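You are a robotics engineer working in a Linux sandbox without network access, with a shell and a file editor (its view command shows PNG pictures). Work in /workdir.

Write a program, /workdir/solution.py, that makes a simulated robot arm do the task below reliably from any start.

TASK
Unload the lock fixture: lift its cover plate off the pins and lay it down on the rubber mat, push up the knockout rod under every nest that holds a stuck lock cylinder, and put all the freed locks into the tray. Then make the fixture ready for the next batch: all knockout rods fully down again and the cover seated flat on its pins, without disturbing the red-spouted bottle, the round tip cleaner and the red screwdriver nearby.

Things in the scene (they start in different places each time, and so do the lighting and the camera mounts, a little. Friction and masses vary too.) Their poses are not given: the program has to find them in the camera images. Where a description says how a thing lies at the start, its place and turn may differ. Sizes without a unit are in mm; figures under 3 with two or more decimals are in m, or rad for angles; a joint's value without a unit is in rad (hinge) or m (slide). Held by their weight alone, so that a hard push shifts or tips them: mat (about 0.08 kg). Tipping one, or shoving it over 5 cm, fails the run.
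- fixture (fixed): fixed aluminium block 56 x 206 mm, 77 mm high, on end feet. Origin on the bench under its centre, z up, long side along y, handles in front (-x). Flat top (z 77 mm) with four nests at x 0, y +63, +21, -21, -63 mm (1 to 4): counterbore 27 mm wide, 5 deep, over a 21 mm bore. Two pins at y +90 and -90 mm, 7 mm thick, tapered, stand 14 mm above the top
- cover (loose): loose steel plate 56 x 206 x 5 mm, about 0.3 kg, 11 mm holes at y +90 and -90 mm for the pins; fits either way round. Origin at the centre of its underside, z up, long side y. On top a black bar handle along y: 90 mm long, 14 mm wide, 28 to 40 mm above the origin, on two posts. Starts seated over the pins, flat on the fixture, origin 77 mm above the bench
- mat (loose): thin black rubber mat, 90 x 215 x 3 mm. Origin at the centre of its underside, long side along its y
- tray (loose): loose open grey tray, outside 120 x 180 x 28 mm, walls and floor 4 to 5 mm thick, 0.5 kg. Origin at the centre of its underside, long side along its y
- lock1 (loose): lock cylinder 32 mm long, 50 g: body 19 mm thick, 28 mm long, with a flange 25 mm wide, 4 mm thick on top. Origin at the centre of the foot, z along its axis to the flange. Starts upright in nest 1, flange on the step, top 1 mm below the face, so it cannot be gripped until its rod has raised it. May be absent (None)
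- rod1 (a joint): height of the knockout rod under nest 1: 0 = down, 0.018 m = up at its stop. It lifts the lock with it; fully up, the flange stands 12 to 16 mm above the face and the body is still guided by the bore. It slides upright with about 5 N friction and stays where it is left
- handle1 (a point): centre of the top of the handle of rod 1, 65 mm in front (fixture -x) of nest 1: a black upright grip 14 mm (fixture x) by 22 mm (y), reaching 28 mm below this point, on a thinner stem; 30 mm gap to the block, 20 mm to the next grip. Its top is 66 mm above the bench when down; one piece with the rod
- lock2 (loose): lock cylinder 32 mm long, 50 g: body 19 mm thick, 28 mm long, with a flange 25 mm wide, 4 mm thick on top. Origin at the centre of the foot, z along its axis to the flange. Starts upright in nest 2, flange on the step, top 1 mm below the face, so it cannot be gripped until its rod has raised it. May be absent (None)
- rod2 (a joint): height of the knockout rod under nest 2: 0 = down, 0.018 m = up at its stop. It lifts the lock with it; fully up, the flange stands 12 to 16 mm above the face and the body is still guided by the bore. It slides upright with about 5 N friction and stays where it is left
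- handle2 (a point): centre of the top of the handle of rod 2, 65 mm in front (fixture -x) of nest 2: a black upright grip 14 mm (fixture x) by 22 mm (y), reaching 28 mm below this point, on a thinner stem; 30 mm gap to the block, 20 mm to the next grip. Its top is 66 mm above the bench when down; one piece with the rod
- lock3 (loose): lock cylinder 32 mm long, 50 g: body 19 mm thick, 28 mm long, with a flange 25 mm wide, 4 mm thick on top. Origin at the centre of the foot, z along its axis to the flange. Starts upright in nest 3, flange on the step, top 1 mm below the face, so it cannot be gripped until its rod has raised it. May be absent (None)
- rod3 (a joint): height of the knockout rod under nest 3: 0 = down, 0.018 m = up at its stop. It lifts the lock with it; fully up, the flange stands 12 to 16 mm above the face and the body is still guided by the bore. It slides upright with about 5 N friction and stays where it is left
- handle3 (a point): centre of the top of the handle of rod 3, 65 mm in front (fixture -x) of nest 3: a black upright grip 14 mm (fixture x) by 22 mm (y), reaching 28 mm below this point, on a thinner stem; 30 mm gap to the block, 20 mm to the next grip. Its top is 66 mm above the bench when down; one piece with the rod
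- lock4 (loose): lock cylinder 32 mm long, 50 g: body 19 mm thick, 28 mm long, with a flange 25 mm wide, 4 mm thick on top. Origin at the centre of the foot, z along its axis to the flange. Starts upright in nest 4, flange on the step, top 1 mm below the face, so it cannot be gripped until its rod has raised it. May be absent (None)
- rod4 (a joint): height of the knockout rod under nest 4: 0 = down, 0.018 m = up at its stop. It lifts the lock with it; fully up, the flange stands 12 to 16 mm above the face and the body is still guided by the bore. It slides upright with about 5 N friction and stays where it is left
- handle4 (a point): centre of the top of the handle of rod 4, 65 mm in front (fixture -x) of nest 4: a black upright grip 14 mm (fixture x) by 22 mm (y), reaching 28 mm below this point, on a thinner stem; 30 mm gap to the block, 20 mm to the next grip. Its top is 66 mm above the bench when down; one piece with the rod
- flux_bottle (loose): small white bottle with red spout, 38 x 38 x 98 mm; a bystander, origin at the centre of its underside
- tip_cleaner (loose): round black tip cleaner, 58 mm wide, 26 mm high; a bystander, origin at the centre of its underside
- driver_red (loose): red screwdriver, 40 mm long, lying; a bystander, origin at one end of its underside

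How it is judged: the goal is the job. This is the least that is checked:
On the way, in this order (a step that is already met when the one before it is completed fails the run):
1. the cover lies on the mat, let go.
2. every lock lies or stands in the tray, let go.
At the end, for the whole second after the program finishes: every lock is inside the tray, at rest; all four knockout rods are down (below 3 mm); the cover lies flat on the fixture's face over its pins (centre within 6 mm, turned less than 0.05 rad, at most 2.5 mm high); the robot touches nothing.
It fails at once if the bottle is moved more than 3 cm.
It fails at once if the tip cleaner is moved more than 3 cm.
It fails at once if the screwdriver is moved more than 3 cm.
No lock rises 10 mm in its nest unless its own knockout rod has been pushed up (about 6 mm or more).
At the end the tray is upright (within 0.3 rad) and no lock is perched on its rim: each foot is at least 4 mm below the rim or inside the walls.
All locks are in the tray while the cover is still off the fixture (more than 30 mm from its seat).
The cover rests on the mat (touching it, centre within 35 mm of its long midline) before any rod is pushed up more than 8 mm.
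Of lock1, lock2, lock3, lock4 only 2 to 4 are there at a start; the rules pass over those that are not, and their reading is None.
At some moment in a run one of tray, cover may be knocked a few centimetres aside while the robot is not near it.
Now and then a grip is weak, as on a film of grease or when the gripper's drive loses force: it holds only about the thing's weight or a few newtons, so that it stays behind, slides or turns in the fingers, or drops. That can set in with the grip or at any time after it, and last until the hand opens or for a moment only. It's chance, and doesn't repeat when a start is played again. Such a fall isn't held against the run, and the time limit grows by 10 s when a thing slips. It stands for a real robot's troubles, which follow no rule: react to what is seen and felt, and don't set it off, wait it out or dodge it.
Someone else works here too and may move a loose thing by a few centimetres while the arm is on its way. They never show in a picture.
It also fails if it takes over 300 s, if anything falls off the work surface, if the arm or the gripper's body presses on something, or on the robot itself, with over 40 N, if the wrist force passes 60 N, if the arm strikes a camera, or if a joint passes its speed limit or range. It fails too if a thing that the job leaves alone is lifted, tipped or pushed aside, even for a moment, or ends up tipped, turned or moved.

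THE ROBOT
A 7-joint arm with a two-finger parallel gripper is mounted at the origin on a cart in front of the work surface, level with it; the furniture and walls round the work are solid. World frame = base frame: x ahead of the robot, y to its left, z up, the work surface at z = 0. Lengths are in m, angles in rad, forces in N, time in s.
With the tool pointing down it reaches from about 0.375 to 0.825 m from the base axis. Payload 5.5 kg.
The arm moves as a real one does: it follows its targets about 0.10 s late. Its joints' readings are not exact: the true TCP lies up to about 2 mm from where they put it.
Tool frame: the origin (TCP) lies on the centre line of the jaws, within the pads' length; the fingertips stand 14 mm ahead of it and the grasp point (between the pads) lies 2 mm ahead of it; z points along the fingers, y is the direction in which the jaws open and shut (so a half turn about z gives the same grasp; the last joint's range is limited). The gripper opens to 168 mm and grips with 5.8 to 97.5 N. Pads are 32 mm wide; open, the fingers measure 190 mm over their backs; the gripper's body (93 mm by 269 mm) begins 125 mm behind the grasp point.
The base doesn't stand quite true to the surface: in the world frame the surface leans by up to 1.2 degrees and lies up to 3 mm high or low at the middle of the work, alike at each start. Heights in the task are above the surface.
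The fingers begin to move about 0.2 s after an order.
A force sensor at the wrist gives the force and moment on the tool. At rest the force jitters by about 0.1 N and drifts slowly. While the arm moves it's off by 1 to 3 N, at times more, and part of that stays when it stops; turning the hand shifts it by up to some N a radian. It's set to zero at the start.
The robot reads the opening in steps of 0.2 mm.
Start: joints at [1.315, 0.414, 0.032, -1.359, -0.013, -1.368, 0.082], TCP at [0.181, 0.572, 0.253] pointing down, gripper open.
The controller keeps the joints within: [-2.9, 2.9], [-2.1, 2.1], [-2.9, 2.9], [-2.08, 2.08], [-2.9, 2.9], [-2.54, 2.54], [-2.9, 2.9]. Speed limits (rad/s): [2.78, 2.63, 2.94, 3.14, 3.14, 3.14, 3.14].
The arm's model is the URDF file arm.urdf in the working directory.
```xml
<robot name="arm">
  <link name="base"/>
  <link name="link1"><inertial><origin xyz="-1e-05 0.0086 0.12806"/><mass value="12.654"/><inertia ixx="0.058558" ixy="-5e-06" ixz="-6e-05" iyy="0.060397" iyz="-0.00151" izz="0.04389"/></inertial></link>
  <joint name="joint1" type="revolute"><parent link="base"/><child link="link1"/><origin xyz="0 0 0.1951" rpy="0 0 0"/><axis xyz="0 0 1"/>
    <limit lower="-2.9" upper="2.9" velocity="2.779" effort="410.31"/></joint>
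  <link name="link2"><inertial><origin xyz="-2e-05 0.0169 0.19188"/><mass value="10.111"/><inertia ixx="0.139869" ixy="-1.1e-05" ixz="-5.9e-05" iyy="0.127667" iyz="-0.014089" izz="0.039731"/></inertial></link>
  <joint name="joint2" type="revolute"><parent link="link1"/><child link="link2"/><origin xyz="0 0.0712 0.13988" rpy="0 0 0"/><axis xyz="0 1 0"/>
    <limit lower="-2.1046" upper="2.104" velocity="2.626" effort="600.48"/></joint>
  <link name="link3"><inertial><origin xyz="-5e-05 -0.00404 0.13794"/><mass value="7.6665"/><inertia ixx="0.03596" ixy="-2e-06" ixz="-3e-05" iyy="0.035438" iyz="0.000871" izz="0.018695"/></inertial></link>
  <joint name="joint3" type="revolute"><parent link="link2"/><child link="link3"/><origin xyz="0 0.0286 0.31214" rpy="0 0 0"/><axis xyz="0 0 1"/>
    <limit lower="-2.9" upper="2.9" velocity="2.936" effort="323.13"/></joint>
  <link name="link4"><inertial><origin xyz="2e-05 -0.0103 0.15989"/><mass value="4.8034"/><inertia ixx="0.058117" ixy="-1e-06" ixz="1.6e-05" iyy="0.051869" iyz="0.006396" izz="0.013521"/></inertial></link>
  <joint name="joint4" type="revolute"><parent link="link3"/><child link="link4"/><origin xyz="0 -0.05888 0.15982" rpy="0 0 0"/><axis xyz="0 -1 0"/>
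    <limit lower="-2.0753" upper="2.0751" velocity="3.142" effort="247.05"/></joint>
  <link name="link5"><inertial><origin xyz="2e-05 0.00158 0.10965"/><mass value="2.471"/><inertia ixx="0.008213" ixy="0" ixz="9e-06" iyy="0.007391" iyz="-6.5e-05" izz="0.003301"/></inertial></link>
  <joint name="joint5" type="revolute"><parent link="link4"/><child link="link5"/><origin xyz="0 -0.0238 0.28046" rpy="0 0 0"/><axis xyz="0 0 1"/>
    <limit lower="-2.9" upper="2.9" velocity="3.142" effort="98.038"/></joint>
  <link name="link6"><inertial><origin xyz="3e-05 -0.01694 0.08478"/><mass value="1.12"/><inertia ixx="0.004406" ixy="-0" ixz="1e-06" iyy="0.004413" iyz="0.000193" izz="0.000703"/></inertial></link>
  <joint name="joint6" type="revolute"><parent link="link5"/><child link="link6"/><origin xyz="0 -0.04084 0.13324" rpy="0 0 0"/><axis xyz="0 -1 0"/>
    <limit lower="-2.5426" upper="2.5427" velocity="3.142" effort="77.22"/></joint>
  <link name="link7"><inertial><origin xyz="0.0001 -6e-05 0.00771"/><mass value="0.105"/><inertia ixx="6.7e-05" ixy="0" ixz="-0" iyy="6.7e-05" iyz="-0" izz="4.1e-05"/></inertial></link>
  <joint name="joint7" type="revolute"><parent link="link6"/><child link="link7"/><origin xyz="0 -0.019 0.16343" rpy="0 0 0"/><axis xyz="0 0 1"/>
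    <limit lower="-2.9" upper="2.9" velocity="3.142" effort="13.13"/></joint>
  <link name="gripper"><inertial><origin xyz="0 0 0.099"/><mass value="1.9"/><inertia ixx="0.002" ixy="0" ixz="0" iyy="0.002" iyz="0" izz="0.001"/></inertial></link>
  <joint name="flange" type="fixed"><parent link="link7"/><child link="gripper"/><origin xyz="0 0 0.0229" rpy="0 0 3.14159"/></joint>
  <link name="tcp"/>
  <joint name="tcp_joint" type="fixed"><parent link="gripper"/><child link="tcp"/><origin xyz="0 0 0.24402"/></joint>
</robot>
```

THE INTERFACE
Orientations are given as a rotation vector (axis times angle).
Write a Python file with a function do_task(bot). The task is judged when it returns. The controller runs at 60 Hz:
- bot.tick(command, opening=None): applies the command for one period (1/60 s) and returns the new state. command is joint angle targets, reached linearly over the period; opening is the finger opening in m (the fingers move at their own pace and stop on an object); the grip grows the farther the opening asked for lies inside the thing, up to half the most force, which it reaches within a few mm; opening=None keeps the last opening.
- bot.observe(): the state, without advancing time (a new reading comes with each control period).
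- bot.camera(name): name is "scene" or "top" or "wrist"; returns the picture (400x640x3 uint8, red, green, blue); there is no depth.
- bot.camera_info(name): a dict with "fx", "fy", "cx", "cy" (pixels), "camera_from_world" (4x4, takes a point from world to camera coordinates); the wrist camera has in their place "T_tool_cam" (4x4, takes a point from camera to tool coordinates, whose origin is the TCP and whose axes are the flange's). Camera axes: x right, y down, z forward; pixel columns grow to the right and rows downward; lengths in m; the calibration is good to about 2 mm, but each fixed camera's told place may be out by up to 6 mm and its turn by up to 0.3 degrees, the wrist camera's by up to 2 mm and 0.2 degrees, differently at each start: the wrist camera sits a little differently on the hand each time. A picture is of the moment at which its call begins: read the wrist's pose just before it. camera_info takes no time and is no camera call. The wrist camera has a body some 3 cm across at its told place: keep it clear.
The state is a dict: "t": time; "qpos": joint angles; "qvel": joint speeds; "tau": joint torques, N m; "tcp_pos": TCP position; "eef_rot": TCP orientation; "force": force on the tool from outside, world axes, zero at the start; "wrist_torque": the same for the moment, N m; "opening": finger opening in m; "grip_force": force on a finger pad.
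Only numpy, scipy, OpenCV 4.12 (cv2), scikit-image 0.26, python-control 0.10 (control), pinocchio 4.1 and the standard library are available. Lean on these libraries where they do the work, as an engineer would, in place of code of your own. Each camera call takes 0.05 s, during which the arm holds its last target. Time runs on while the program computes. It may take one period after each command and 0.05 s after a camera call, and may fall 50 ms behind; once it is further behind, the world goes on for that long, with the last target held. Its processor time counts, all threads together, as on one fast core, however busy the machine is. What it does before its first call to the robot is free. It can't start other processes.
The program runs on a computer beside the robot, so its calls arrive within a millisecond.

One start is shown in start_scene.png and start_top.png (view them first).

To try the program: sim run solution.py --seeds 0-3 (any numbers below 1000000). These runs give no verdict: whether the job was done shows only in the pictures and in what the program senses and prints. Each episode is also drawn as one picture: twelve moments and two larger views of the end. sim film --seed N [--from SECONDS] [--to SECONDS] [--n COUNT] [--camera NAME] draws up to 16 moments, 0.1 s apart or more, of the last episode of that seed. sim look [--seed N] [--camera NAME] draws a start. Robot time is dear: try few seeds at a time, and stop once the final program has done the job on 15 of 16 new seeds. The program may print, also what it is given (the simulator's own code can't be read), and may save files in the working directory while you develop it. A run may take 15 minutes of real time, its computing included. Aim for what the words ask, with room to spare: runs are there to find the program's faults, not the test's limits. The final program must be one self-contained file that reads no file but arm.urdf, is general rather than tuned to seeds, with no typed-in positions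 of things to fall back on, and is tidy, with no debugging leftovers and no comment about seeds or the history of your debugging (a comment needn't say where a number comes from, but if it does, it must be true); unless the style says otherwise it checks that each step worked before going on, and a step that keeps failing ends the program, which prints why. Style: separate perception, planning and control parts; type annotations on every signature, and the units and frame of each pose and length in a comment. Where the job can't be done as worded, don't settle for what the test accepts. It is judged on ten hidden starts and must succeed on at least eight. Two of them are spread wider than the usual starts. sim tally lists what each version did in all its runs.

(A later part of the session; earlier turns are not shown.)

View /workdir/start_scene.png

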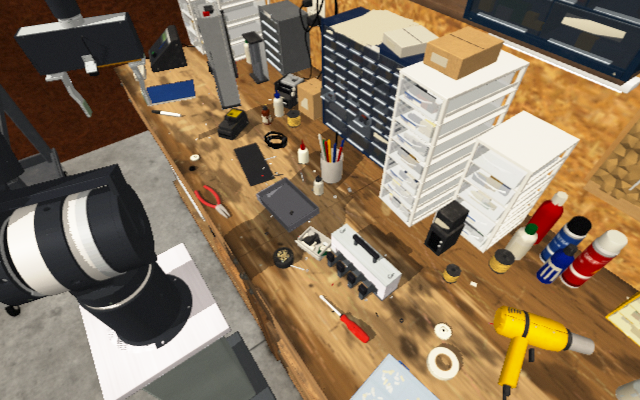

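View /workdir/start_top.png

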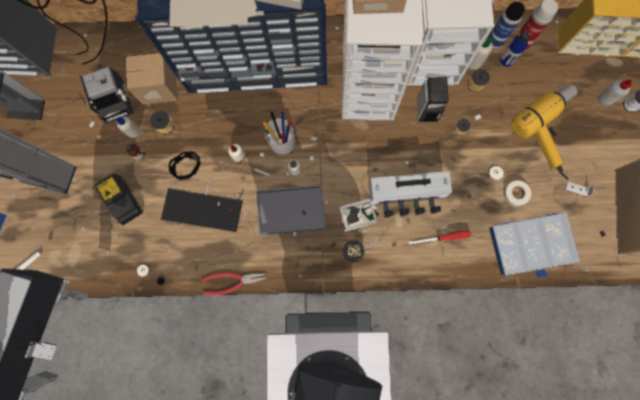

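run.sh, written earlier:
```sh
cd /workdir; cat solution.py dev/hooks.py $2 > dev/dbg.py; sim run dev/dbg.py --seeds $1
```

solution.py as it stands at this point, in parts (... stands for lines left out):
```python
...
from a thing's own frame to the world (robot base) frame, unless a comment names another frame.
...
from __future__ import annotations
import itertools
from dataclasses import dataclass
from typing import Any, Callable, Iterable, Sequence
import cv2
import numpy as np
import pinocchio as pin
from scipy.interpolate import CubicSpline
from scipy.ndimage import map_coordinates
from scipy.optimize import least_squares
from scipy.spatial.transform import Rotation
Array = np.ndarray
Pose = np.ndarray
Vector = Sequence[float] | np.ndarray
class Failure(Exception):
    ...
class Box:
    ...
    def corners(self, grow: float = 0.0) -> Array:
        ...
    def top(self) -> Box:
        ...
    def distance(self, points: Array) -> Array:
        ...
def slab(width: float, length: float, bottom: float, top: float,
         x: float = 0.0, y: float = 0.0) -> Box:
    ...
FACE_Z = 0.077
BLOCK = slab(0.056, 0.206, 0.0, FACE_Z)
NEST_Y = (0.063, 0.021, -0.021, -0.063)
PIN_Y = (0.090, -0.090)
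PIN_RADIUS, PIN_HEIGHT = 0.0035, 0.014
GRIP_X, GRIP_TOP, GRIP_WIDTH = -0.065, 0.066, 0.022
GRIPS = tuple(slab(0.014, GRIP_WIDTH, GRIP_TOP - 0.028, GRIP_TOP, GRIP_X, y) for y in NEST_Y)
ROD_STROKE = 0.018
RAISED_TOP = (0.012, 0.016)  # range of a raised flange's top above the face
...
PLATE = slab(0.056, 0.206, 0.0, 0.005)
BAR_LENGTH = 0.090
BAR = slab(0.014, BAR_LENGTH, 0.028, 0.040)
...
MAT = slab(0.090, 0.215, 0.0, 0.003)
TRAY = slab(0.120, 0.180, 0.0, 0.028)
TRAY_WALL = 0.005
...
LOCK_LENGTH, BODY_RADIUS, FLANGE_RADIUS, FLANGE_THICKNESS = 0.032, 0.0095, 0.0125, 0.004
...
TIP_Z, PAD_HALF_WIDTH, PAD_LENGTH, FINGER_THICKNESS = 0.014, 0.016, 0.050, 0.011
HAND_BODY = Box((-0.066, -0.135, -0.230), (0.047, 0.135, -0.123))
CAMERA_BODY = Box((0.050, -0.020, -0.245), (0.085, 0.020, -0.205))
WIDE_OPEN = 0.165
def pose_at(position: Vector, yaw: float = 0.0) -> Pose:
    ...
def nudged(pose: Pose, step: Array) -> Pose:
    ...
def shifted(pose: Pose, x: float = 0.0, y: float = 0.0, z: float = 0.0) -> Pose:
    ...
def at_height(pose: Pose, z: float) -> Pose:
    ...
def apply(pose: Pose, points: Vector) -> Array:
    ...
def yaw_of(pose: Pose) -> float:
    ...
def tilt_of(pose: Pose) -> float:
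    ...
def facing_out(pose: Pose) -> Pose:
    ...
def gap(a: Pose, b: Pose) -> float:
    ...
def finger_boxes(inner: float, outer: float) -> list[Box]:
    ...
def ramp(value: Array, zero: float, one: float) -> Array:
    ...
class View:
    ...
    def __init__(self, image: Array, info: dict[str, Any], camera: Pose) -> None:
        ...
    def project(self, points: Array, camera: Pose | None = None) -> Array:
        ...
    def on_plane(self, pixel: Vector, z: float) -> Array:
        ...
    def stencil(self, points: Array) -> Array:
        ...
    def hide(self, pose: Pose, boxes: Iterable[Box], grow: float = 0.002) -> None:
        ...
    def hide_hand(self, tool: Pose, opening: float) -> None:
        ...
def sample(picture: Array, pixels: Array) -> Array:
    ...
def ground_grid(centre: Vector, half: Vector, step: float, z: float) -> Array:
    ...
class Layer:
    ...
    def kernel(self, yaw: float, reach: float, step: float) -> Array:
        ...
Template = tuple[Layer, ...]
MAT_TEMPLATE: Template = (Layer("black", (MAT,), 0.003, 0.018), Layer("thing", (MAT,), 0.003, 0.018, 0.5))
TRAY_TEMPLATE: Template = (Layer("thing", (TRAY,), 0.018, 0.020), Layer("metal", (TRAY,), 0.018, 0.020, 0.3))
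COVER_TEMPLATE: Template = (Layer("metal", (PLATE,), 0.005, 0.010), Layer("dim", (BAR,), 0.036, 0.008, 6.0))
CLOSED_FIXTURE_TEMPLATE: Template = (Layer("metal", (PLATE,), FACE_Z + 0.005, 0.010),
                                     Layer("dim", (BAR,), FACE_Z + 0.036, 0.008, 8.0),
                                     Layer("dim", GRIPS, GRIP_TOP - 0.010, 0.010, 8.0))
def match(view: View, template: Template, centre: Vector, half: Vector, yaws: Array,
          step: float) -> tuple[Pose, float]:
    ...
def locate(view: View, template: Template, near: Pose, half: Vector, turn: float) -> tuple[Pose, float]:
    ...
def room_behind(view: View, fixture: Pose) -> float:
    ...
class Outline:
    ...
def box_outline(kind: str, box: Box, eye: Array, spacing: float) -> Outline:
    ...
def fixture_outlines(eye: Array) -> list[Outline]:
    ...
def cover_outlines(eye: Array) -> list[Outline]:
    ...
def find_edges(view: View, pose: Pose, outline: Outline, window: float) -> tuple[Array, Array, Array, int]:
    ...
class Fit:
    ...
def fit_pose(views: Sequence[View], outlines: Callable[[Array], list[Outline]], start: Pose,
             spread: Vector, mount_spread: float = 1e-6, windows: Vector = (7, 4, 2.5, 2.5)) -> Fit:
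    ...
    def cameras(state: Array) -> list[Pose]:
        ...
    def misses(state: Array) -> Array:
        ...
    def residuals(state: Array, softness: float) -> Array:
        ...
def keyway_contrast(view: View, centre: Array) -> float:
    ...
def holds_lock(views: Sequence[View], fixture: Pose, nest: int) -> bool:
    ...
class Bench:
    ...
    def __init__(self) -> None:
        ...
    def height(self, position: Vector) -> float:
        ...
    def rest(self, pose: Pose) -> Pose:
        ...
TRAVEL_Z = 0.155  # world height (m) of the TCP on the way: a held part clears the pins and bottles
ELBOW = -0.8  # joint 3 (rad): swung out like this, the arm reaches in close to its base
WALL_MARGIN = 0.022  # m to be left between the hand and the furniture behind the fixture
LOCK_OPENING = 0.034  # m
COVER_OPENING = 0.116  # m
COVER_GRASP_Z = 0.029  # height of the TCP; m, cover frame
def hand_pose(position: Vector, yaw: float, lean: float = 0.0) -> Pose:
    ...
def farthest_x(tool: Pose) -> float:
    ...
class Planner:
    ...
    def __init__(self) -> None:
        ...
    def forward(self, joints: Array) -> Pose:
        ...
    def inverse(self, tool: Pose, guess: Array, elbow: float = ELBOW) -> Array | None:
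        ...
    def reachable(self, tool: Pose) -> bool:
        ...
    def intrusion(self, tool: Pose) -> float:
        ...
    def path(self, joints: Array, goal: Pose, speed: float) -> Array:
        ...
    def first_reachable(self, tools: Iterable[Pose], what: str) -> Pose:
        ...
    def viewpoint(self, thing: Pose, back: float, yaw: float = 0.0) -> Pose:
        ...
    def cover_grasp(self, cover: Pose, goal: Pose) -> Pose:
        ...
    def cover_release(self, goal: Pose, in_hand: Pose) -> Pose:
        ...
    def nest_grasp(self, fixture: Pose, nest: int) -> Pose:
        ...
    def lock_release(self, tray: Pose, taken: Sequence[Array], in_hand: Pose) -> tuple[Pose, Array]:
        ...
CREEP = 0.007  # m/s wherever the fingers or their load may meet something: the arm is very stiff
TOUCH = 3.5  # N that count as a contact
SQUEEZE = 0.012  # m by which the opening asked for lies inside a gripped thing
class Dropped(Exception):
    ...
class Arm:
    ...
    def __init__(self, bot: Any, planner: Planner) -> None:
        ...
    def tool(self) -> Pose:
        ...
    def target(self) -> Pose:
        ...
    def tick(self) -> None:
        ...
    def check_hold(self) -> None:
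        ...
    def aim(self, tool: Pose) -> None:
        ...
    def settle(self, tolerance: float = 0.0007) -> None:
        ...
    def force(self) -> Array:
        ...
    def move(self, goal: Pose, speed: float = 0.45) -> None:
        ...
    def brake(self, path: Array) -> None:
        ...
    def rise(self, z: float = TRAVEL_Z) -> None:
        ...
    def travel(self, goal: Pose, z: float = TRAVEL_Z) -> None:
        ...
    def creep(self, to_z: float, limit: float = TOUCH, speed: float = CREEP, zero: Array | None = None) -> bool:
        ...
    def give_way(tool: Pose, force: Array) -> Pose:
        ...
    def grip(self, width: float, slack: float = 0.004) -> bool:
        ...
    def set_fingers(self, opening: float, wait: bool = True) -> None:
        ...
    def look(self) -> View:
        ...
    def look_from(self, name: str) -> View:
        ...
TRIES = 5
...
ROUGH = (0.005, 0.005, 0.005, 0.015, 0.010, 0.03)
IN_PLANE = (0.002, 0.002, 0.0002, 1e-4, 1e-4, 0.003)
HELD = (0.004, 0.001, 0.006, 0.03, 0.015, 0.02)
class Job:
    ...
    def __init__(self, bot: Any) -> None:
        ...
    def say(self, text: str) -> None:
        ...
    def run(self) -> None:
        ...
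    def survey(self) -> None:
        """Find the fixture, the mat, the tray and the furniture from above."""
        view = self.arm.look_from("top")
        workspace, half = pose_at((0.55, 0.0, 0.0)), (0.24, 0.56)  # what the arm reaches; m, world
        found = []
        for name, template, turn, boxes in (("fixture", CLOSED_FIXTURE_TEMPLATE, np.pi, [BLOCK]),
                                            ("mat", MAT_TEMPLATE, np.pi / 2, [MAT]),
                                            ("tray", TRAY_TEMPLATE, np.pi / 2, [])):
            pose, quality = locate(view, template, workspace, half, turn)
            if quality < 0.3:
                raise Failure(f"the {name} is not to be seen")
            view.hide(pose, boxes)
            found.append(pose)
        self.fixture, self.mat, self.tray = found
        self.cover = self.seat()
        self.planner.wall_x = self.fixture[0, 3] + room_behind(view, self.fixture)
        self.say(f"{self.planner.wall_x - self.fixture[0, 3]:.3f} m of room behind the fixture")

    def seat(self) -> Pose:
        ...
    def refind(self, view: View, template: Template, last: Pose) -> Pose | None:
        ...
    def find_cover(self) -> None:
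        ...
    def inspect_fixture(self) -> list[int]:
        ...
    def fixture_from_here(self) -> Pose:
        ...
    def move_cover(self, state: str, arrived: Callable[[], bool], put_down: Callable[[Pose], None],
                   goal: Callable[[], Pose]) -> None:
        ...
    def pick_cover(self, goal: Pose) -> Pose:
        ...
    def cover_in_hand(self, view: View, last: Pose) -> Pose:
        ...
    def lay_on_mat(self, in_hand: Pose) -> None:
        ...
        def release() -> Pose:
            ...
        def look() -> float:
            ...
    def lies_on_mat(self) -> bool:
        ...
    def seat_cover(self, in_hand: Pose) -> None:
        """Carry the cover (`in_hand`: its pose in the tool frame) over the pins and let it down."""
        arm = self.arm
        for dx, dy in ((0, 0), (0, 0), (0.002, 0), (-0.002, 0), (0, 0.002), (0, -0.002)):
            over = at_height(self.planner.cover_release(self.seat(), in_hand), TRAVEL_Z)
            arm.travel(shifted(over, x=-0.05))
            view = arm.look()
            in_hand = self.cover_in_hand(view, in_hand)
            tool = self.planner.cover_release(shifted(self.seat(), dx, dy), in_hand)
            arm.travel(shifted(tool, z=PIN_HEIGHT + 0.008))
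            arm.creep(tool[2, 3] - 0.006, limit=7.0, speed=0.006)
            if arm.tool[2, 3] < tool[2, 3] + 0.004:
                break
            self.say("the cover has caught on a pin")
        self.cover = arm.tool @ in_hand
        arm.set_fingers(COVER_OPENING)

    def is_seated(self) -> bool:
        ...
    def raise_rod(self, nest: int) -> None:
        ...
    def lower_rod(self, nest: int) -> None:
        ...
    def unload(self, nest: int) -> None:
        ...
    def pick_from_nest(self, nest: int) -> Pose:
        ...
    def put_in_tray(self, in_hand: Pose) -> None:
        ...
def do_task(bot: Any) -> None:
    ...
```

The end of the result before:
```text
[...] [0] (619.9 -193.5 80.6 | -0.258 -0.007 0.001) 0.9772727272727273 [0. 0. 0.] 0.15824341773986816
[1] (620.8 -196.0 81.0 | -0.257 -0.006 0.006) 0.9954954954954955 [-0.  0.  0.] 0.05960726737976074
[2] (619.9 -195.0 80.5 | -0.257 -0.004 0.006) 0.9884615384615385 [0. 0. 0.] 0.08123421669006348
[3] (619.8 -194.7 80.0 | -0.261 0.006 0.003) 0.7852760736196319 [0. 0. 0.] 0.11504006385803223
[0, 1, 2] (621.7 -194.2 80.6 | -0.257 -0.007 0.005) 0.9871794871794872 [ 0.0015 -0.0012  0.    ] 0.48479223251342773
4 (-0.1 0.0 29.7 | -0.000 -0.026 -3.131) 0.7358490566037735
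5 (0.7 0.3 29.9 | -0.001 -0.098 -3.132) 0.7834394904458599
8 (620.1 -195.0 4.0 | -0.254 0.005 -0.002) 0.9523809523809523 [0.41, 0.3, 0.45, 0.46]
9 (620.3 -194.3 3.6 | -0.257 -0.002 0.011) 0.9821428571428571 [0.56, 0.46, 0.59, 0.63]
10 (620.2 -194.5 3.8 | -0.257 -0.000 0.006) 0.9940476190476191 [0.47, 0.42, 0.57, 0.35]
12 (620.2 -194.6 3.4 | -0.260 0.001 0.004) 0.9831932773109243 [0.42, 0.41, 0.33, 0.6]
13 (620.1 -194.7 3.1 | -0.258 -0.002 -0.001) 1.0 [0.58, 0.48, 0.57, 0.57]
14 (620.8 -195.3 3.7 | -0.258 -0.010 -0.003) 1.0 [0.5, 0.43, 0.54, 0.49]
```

```bash
cd /workdir; sed -i 's/arm.travel(shifted(over, x=-0.05))/arm.travel(shifted(over, x=-0.085))/; s/if quality < 0.3:/if quality < 0.25:/' solution.py; bash dev/run.sh 2-3; cat dev/logs/*.txt
```

```text
seed 2: ran (165.72 s, 3.41 s of it while the program computed)
  peaks (forces smoothed over 0.04 s; joint_speed as a share of its limit): {'wrist_N': 27.31, 'joint_speed': 0.54}; upsets: ['mat was moved 19 mm at 13.4 s', 'cover knocked at 58.8 s']
  printed:
       0.0 s  0.120 m of room behind the fixture
      23.3 s  the cover is on the mat
      29.0 s  locks in nests [1, 2, 3, 4]
      63.9 s  lock 1 is in the tray
      92.4 s  lock 2 is in the tray
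     122.0 s  lock 3 is in the tray
     151.2 s  lock 4 is in the tray
    stopped: rod 1 does not go down
    log 2204445_32179
seed 3: ran (137.19 s, 2.44 s of it while the program computed)
  peaks (forces smoothed over 0.04 s; joint_speed as a share of its limit): {'wrist_N': 25.74, 'joint_speed': 0.54}; upsets: ['mat was moved 25 mm at 2.0 s', 'cover knocked at 36.8 s']
  printed:
       0.0 s  0.196 m of room behind the fixture
      22.5 s  the cover is on the mat
      27.8 s  locks in nests [1, 2, 3]
      60.8 s  lock 1 is in the tray
      90.8 s  lock 2 is in the tray
     121.3 s  lock 3 is in the tray
    stopped: rod 1 does not go down
    log 2203854_32179
seed 2 drawn, picture: /workdir/pics/film_5_2.png
seed 3 drawn, picture: /workdir/pics/film_5_3.png
2 run
   0.0 locate 0 CLOSE (544.0 -258.0 0.0 | -0.042 0.000 0.000) q 0.49
   0.0 locate 0 MAT_T (438.0 132.0 0.0 | 0.569 0.000 0.000) q 0.94
   0.0 locate 0 TRAY_ (496.0 292.0 0.0 | 0.569 0.000 0.000) q 0.86
   0.0 SAY 0.196 m of room behind the fixture
   4.1 locate 1 COVER (544.0 -254.0 77.0 | -0.042 0.000 0.000) q 0.66
   4.1 fit [1] cover (543.3 -254.2 80.2 | -0.035 -0.005 0.003) sup 1.00 d [-0.6707 -0.1738  3.1815] 
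   6.0 fit [2] cover (543.0 -254.3 79.8 | -0.034 -0.010 0.002) sup 0.65 d [-0.3777 -0.157  -0.3474] 
   7.8 creep 145.3->117.2 at 117.0 False Fmax [0.4 0.7 0.6] open 115.9
   9.2 creep 117.0->109.2 at 109.0 False Fmax [0.5 0.7 0.5] open 115.9
  10.6 grip True (543.2 -254.1 109.0 | -0.034 -0.005 -3.139) moved [0. 0. 0.] Fmax [0.3 0.8 0.8] open 89.4 f 48.7
  12.2 creep 109.0->129.2 at 129.4 False Fmax [0.7 0.8 3.2] open 89.4
  14.4 fit [3] cover (398.5 132.5 126.7 | 0.570 -0.012 -0.003) sup 0.76 d [0.9283 0.3982 0.1317] 
  14.4 fit [3] cover (398.5 132.5 126.6 | 0.570 -0.012 -0.003) sup 0.76 d [ 0.9264  0.3867 10.0464] 
  14.4 fit [3] cover (398.5 132.4 126.3 | 0.570 -0.014 -0.001) sup 0.78 d [ 0.9146  0.3094 19.7172] 
  14.4 locate 3 MAT_T (424.0 158.0 3.2 | 0.589 0.000 0.000) q 0.95
  16.1 fit [4] cover (423.9 157.9 56.4 | 0.589 -0.005 -0.003) sup 0.76 d [0.1115 0.1525 0.3735] 
  16.1 fit [4] cover (423.8 157.9 56.3 | 0.589 -0.005 -0.003) sup 0.76 d [ 0.0986  0.1515 10.2973] 
  16.1 fit [4] cover (421.1 155.9 37.1 | 0.589 0.008 -0.002) sup 0.38 d [-2.6548 -1.7735  1.0657] 
  16.1 locate 4 MAT_T (424.0 160.0 3.2 | 0.569 0.000 0.000) q 0.91
  19.8 creep 50.8->15.0 at 34.6 True Fmax [2.9 0.6 4.5] open 89.4
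  22.4 locate 5 COVER (423.7 159.9 5.8 | 0.569 0.000 0.000) q 0.69
  22.4 fit [5] cover (423.4 159.5 5.2 | 0.567 -0.003 -0.004) sup 1.00 d [-0.3315 -0.471  -0.5151] 
  22.5 locate 6 MAT_T (424.0 158.0 2.8 | 0.569 0.000 0.000) q 0.89
  22.5 SAY the cover is on the mat
  27.8 fit [7, 8, 9] fixtu (544.3 -253.4 3.7 | -0.034 -0.010 0.004) sup 0.96 d [0.528  0.5917 0.5133] [ 0.1413 -0.4592  0.    ]
  27.8 key 7 0.57
  27.8 key 8 0.48
  27.8 key 9 0.44
  27.8 key 7 0.47
  27.8 key 8 0.47
  27.8 key 9 0.58
  27.8 key 7 0.63
  27.8 key 8 0.40
  27.8 key 9 0.52
  27.8 key 7 0.01
  27.8 key 8 0.00
  27.8 key 9 0.50
  27.8 SAY locks in nests [1, 2, 3]
  32.2 creep 101.4->87.7 at 92.7 True Fmax [ 3.2  2.2 24.4] open 0.5
  34.9 fit [10] fixtu (544.4 -253.4 1.7 | -0.034 -0.010 0.004) sup 0.98 d [ 0.1436  0.022  -0.0793] 
  37.8 creep 87.1->76.3 at 76.1 False Fmax [0.5 0.5 0.4] open 31.1
  39.9 grip True (480.3 -188.7 61.1 | -0.034 -0.008 -3.138) moved [ 0.2 -0.2  0.2] Fmax [3.6 4.5 5.4] open 21.7 f 48.8
  42.7 creep 60.9->93.3 at 79.2 True Fmax [ 7.6  8.6 25.7] open 21.7
  45.6 fit [11] fixtu (544.5 -253.7 1.8 | -0.036 -0.010 0.004) sup 0.87 d [ 0.2647 -0.2865  0.041 ] 
  49.8 creep 113.3->95.6 at 95.4 False Fmax [0.4 0.8 0.5] open 33.9
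  51.1 grip True (551.3 -196.8 95.4 | -0.821 -0.003 -3.132) moved [ 0. -0.  0.] Fmax [0.3 0.7 0.5] open 23.2 f 48.8
  52.6 creep 95.4->119.6 at 119.8 False Fmax [0.6 0.7 1.3] open 23.2
  55.7 locate 12 TRAY_ (496.0 294.0 3.0 | 0.569 0.000 0.000) q 0.88
  57.1 locate 13 TRAY_ (496.0 294.0 3.0 | 0.569 0.000 0.000) q 0.85
  60.4 creep 51.4->30.3 at 37.5 True Fmax [ 1.6  0.6 17.6] open 23.2
  60.8 SAY lock 1 is in the tray
  65.3 fit [14] fixtu (544.4 -253.5 1.7 | -0.034 -0.010 0.004) sup 0.98 d [ 0.1238 -0.0548 -0.0669] 
  68.2 creep 86.8->76.1 at 76.1 False Fmax [0.4 0.5 0.4] open 31.1
  70.3 grip True (478.9 -230.7 60.9 | -0.034 -0.008 -3.137) moved [ 0.2 -0.2  0.3] Fmax [4.3 6.8 8.2] open 21.7 f 48.8
  73.1 creep 60.6->93.1 at 78.9 True Fmax [ 6.6  6.9 22.6] open 21.7
  75.9 fit [15] fixtu (544.3 -253.7 1.7 | -0.035 -0.010 0.004) sup 0.46 d [ 0.0606 -0.269  -0.0505] 
  80.1 creep 113.0->95.3 at 95.1 False Fmax [0.5 0.5 0.5] open 33.9
  81.5 grip True (543.9 -232.8 95.1 | -0.034 -0.009 -3.137) moved [ 0.1 -0.3 -0. ] Fmax [0.4 0.6 0.6] open 23.2 f 48.7
  83.0 creep 95.1->119.3 at 119.6 False Fmax [0.6 0.7 1.4] open 23.2
  85.7 locate 16 TRAY_ (494.0 296.0 3.0 | 0.569 0.000 0.000) q 0.92
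  87.1 locate 17 TRAY_ (496.0 296.0 3.0 | 0.589 0.000 0.000) q 0.90
  90.4 creep 51.4->30.3 at 37.8 True Fmax [ 2.1  0.5 17.6] open 23.2
  90.8 SAY lock 2 is in the tray
  95.2 fit [18] fixtu (544.3 -253.5 1.7 | -0.035 -0.010 0.004) sup 0.98 d [ 0.0896 -0.0652 -0.0344] 
  98.1 creep 86.7->76.0 at 75.9 False Fmax [0.5 0.4 0.5] open 31.1
 100.2 grip True (477.5 -272.6 60.8 | -0.035 -0.008 -3.137) moved [ 0.2 -0.2  0.3] Fmax [4.2 7.5 9. ] open 21.7 f 48.8
 103.1 creep 60.5->93.0 at 78.8 True Fmax [ 5.8  7.4 23.6] open 21.7
 105.9 fit [19] fixtu (544.4 -253.7 1.7 | -0.035 -0.010 0.004) sup 0.43 d [ 0.1812 -0.2746 -0.0292] 
 110.1 creep 112.8->95.1 at 94.9 False Fmax [0.6 0.6 0.5] open 33.9
 111.5 grip True (542.6 -274.6 94.9 | -0.034 -0.009 -3.137) moved [ 0.  0. -0.] Fmax [0.4 0.7 0.6] open 23.2 f 48.8
 113.0 creep 94.9->119.1 at 119.4 False Fmax [0.7 0.5 1.1] open 23.2
 116.1 locate 20 TRAY_ (496.0 294.0 3.0 | 0.569 0.000 0.000) q 0.89
 117.6 locate 21 TRAY_ (496.0 294.0 3.0 | 0.569 0.000 0.000) q 0.87
 121.0 creep 51.4->30.3 at 37.6 True Fmax [ 1.8  1.  17.3] open 23.2
 121.3 SAY lock 3 is in the tray
 128.2 creep 106.9->71.4 at 101.0 True Fmax [ 2.   1.4 21.3] open 23.2
 132.1 creep 107.4->71.4 at 101.0 True Fmax [ 0.8  1.9 21.3] open 23.2
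 135.6 creep 107.4->71.4 at 100.8 True Fmax [ 0.9  2.9 26.8] open 23.2
   0.0 locate 0 CLOSE (626.0 -196.0 0.0 | -0.282 0.000 0.000) q 0.50
   0.0 locate 0 MAT_T (424.0 266.0 0.0 | -0.211 0.000 0.000) q 0.95
   0.0 locate 0 TRAY_ (462.0 58.0 0.0 | -1.511 0.000 0.000) q 0.89
   0.0 SAY 0.120 m of room behind the fixture
   4.1 locate 1 COVER (620.0 -194.0 77.0 | -0.262 0.000 0.000) q 0.73
   4.1 fit [1] cover (619.9 -195.0 80.4 | -0.258 -0.006 0.004) sup 0.98 d [-0.1382 -1.0234  3.4112] 
   5.4 fit [2] cover (619.8 -195.1 80.0 | -0.261 0.010 0.009) sup 0.80 d [-0.0937 -0.1129 -0.4569] 
   7.2 creep 146.0->117.4 at 117.2 False Fmax [0.8 0.7 0.7] open 115.9
   8.7 creep 117.2->109.4 at 109.4 False Fmax [0.7 0.6 0.5] open 115.9
  10.1 grip True (619.5 -195.3 109.4 | -0.258 -0.005 -3.137) moved [ 0.  -0.1  0. ] Fmax [1.  1.5 5.3] open 89.4 f 48.7
  11.7 creep 109.4->129.4 at 129.4 False Fmax [1.  1.5 5.2] open 89.4
  14.6 fit [3] cover (384.6 264.8 126.1 | -0.209 0.012 -0.020) sup 0.77 d [ 0.2003 -0.6418 -0.02  ] 
  14.6 fit [3] cover (384.6 264.8 126.0 | -0.209 0.012 -0.020) sup 0.77 d [ 0.1876 -0.6593  9.8818] 
  14.6 fit [3] cover (384.6 264.8 125.9 | -0.209 0.011 -0.020) sup 0.78 d [ 0.1864 -0.6376 19.7486] 
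  14.6 locate 3 MAT_T (434.0 254.0 3.4 | -0.211 0.000 0.000) q 0.95
  16.3 fit [4] cover (433.9 254.2 56.6 | -0.210 0.000 -0.003) sup 0.78 d [0.0824 0.0425 0.3173] 
  16.3 fit [4] cover (433.9 254.2 56.5 | -0.210 -0.000 -0.003) sup 0.77 d [ 0.0736  0.0327 10.2303] 
  16.3 fit [4] cover (433.9 254.1 56.4 | -0.211 -0.001 -0.002) sup 0.78 d [ 0.0597  0.0026 20.1168] 
  16.3 locate 4 MAT_T (434.0 256.0 3.4 | -0.211 0.000 0.000) q 0.95
  20.6 creep 51.0->15.3 at 34.7 True Fmax [0.8 3.2 6.6] open 89.4
  23.1 locate 5 COVER (434.2 254.0 5.8 | -0.211 0.000 0.000) q 0.82
  23.1 fit [5] cover (433.7 254.8 4.7 | -0.214 -0.002 0.005) sup 1.00 d [-0.421   0.8234 -1.1457] 
  23.3 locate 6 MAT_T (432.0 254.0 2.9 | -0.211 0.000 0.000) q 0.95
  23.3 SAY the cover is on the mat
  29.0 fit [7, 8, 9] fixtu (622.3 -194.0 3.9 | -0.258 -0.012 0.005) sup 1.00 d [1.9446 0.7752 0.4422] [ 1.319  -1.2346  0.    ]
  29.0 key 7 0.45
  29.0 key 8 0.31
  29.0 key 9 0.40
  29.0 key 7 0.40
  29.0 key 8 0.60
  29.0 key 9 0.34
  29.0 key 7 0.50
  29.0 key 8 0.41
  29.0 key 9 0.47
  29.0 key 7 0.32
  29.0 key 8 0.69
  29.0 key 9 0.42
  29.0 SAY locks in nests [1, 2, 3, 4]
  33.2 creep 101.5->87.8 at 93.9 True Fmax [ 1.   4.2 15.7] open 0.5
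  35.9 fit [10] fixtu (622.3 -194.0 2.8 | -0.258 -0.012 0.005) sup 1.00 d [ 0.0282  0.0639 -0.0704] 
  38.9 creep 88.0->77.3 at 77.1 False Fmax [0.9 0.6 0.5] open 31.1
  41.0 grip True (574.3 -116.5 62.0 | -0.258 -0.011 -3.137) moved [0.2 0.1 0.1] Fmax [3.6 5.  1.5] open 21.7 f 48.7
  43.8 creep 61.8->94.3 at 80.0 True Fmax [ 9.   9.7 26. ] open 21.7
  46.6 fit [11] fixtu (622.5 -194.3 2.9 | -0.259 -0.012 0.005) sup 1.00 d [ 0.2038 -0.243   0.0085] 
  50.8 creep 114.1->96.5 at 96.5 False Fmax [0.7 0.5 0.4] open 33.9
  52.2 grip True (627.9 -137.0 96.5 | 0.352 -0.013 3.138) moved [ 0.  0. -0.] Fmax [0.4 0.3 0.3] open 23.2 f 48.8
  53.7 creep 96.5->120.5 at 121.0 False Fmax [1.  0.6 1.4] open 23.2
  55.8 locate 12 TRAY_ (464.0 48.0 2.8 | -1.311 0.000 0.000) q 0.84
  57.2 locate 13 TRAY_ (456.0 56.0 2.8 | -1.471 0.000 0.000) q 0.94
  58.8 locate 14 TRAY_ (458.0 54.0 2.8 | -1.431 0.000 0.000) q 0.92
  60.2 locate 15 TRAY_ (456.0 56.0 2.8 | -1.471 0.000 0.000) q 0.94
  63.6 creep 51.3->30.3 at 37.7 True Fmax [ 2.7  1.9 20.4] open 23.2
  63.9 SAY lock 1 is in the tray
  67.3 fit [16] fixtu (622.2 -193.9 2.8 | -0.258 -0.012 0.005) sup 0.98 d [-0.0742  0.1247 -0.0554] 
  70.3 creep 88.0->77.1 at 77.0 False Fmax [0.8 0.3 0.3] open 31.1
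  72.4 grip True (563.5 -156.9 61.8 | -0.257 -0.011 -3.137) moved [0.2 0.2 0.2] Fmax [1.  2.1 0.6] open 21.7 f 48.7
  75.2 creep 61.6->94.1 at 79.8 True Fmax [ 8.9  9.5 22. ] open 21.7
  78.0 fit [17] fixtu (622.5 -194.1 2.8 | -0.259 -0.012 0.005) sup 0.99 d [ 0.2146 -0.1093 -0.0478] 
  82.1 creep 114.0->96.4 at 96.3 False Fmax [0.7 0.5 0.4] open 33.9
  83.5 grip True (626.6 -173.9 96.3 | -0.259 -0.012 -3.137) moved [0. 0. 0.] Fmax [0.5 0.4 0.5] open 23.2 f 48.8
  85.0 creep 96.3->120.4 at 120.8 False Fmax [0.8 0.4 1.1] open 23.2
  87.2 locate 18 TRAY_ (454.0 58.0 2.8 | -1.491 0.000 0.000) q 0.92
  88.4 locate 19 TRAY_ (456.0 58.0 2.8 | -1.491 0.000 0.000) q 0.93
  92.0 creep 51.5->30.2 at 36.2 True Fmax [ 2.9  2.2 20.4] open 23.2
  92.4 SAY lock 2 is in the tray
  96.1 fit [20] fixtu (622.4 -194.0 2.8 | -0.258 -0.012 0.005) sup 0.99 d [ 0.0702  0.0412 -0.1025] 
  99.1 creep 87.7->76.9 at 76.8 False Fmax [0.8 0.4 0.4] open 31.1
 101.2 grip True (552.9 -197.8 61.6 | -0.258 -0.011 -3.137) moved [ 0.2 -0.   0.2] Fmax [4.2 6.1 6.5] open 21.7 f 48.8
 104.2 creep 61.4->93.9 at 79.6 True Fmax [ 6.5  8.3 22.5] open 21.7
 107.0 fit [21] fixtu (622.6 -194.1 2.8 | -0.259 -0.012 0.005) sup 0.99 d [ 0.2865 -0.1133 -0.0674] 
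 111.2 creep 113.9->96.2 at 96.0 False Fmax [0.7 0.4 0.5] open 33.9
 112.6 grip True (616.0 -214.4 96.0 | -0.259 -0.012 -3.137) moved [0. 0. 0.] Fmax [0.5 0.4 0.3] open 23.2 f 48.7
 114.1 creep 96.0->120.2 at 120.4 False Fmax [1.  0.6 1.3] open 23.2
 116.7 locate 22 TRAY_ (454.0 58.0 2.8 | -1.491 0.000 0.000) q 0.95
 118.1 locate 23 TRAY_ (454.0 60.0 2.8 | -1.511 0.000 0.000) q 0.93
 121.6 creep 51.2->30.1 at 36.7 True Fmax [ 2.8  1.6 19.6] open 23.2
 122.0 SAY lock 3 is in the tray
 125.7 fit [24] fixtu (622.4 -194.0 2.8 | -0.258 -0.012 0.005) sup 0.99 d [ 0.0456 -0.0074 -0.0854] 
 128.7 creep 87.4->76.7 at 76.6 False Fmax [0.5 0.4 0.4] open 31.1
 130.8 grip True (542.1 -238.6 61.4 | -0.258 -0.011 -3.137) moved [ 0.2 -0.3  0.2] Fmax [4.2 6.3 7.5] open 21.7 f 48.8
 133.7 creep 61.1->93.7 at 79.4 True Fmax [ 6.2  8.6 22.4] open 21.7
 136.6 fit [25] fixtu (622.7 -194.4 2.9 | -0.259 -0.012 0.005) sup 1.00 d [ 0.3701 -0.3887  0.0504] 
 140.8 creep 113.9->96.2 at 96.1 False Fmax [0.5 0.4 0.6] open 33.9
 142.2 grip True (612.2 -251.5 96.1 | 0.527 -0.012 3.136) moved [0. 0. 0.] Fmax [0.3 0.3 0.7] open 23.2 f 48.8
 143.7 creep 96.1->120.2 at 120.5 False Fmax [0.9 0.6 1.2] open 23.2
 145.8 locate 26 TRAY_ (454.0 56.0 2.8 | -1.491 0.000 0.000) q 0.95
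 147.3 locate 27 TRAY_ (454.0 56.0 2.8 | -1.491 0.000 0.000) q 0.94
 150.8 creep 51.3->30.2 at 36.8 True Fmax [ 2.7  2.3 18.8] open 23.2
 151.2 SAY lock 4 is in the tray
 157.0 creep 108.8->72.4 at 103.4 True Fmax [ 0.8  1.1 17.8] open 22.9
 160.5 creep 108.7->72.4 at 103.3 True Fmax [ 3.4  0.9 21.1] open 22.9
 164.1 creep 108.7->72.4 at 103.2 True Fmax [ 4.2  1.1 26. ] open 23.2
```

```bash
cd /workdir; ls -la dev/logs; wc -l solution.py; python - <<'E'
import pickle,cv2,numpy as np
sh=pickle.load(open('dev/logs/2203854_32179.pkl','rb'))[0]
s2=pickle.load(open('dev/logs/2204445_32179.pkl','rb'))[0]
z=lambda s,i:cv2.resize(s[i][-1][60:260,170:470,::-1],None,fx=2.1,fy=2.1,interpolation=cv2.INTER_CUBIC)
L=[z(sh,i) for i in (7,8,9,11,15,19,20,21,18)]+[z(s2,i) for i in (12,26,27)]
cv2.imwrite('m.png',np.vstack([np.hstack(L[i:i+3]) for i in range(0,12,3)]))
E
```

View /workdir/m.png

View /workdir/pics/film_5_2.png

```text
total 48072
drwxr-xr-x 2 agent agent     4096 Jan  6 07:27 .
drwxr-xr-x 3 agent agent     4096 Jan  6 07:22 ..
-rw-r--r-- 1 agent agent 21789109 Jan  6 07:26 2203854_32179.pkl
-rw-r--r-- 1 agent agent     5420 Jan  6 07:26 2203854_32179.txt
-rw-r--r-- 1 agent agent 27406840 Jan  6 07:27 2204445_32179.pkl
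-rw-r--r-- 1 agent agent     6501 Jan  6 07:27 2204445_32179.txt
1093 solution.py
```

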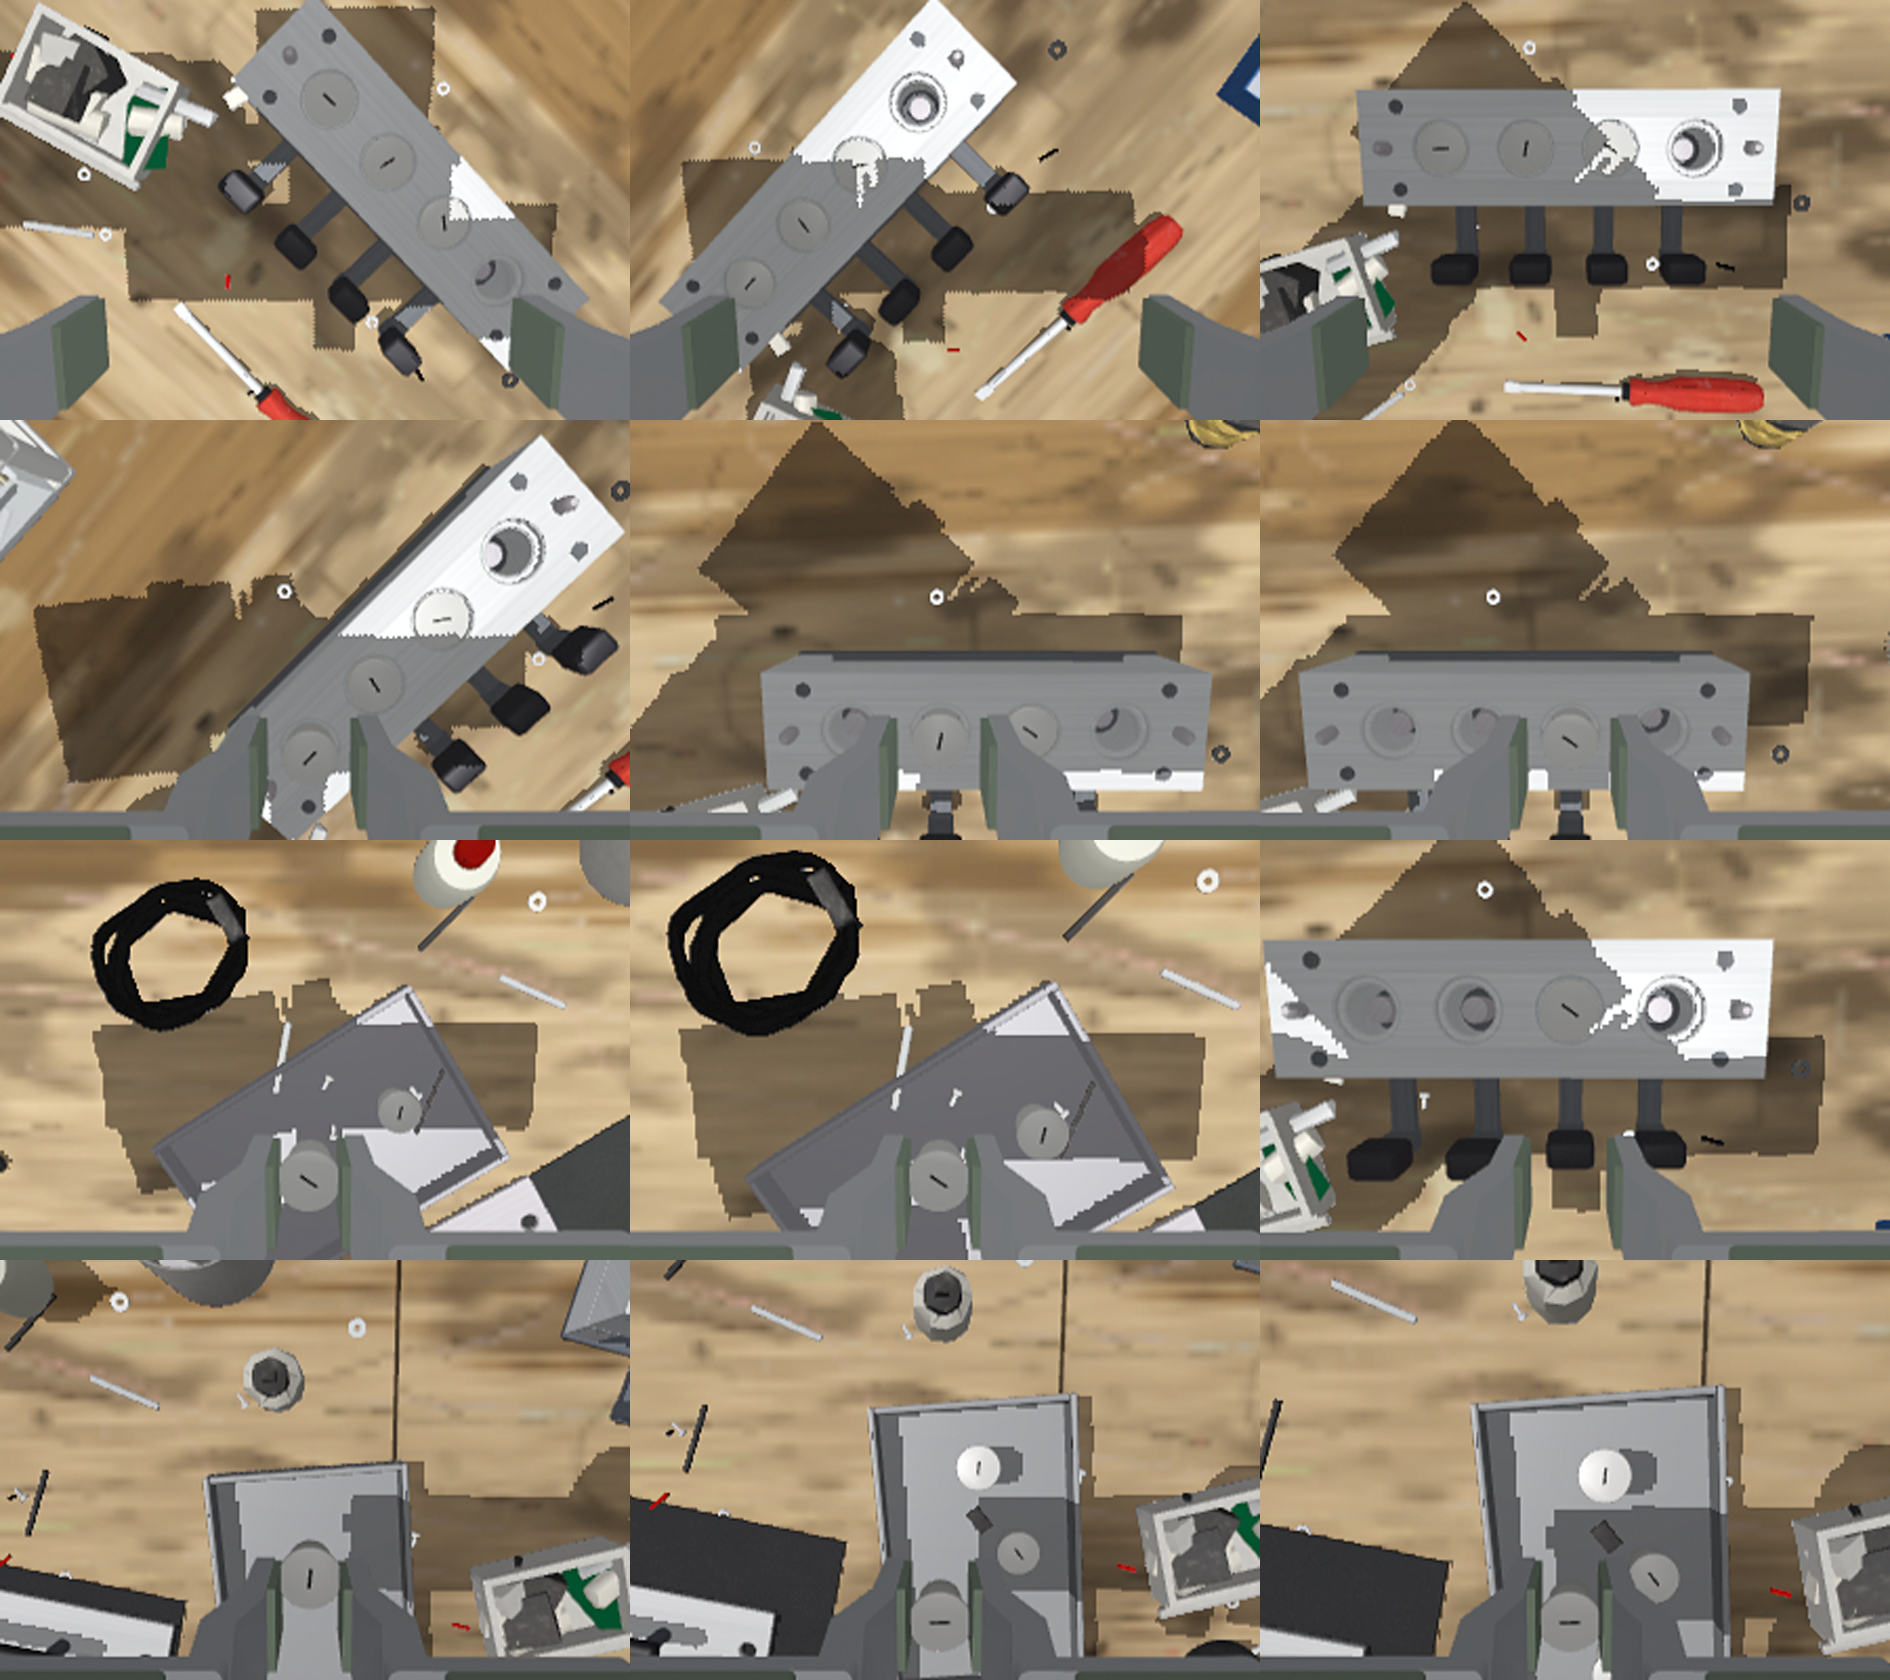

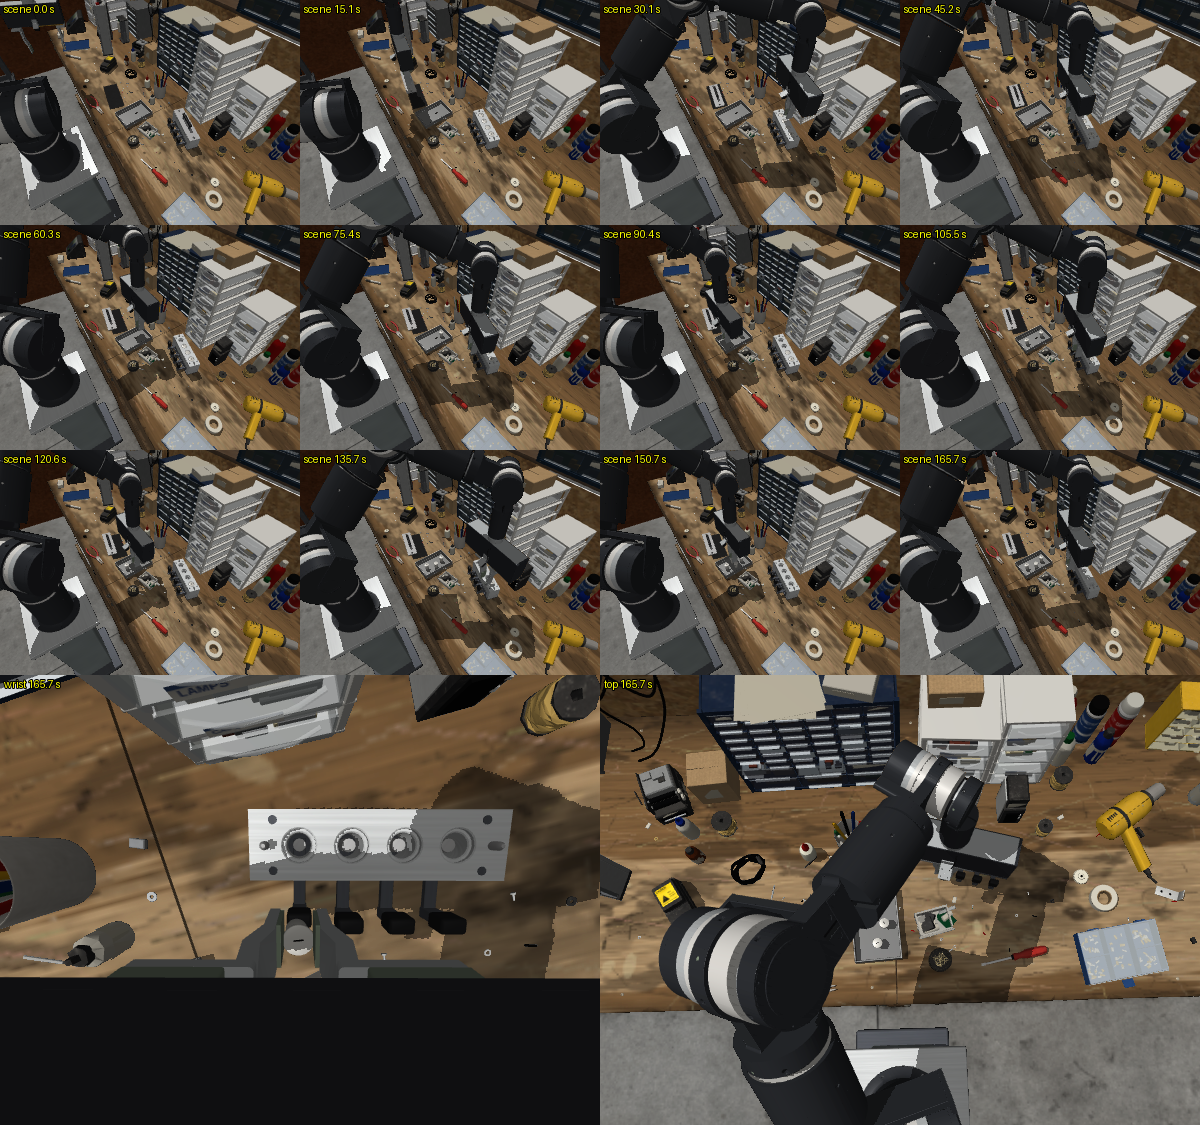

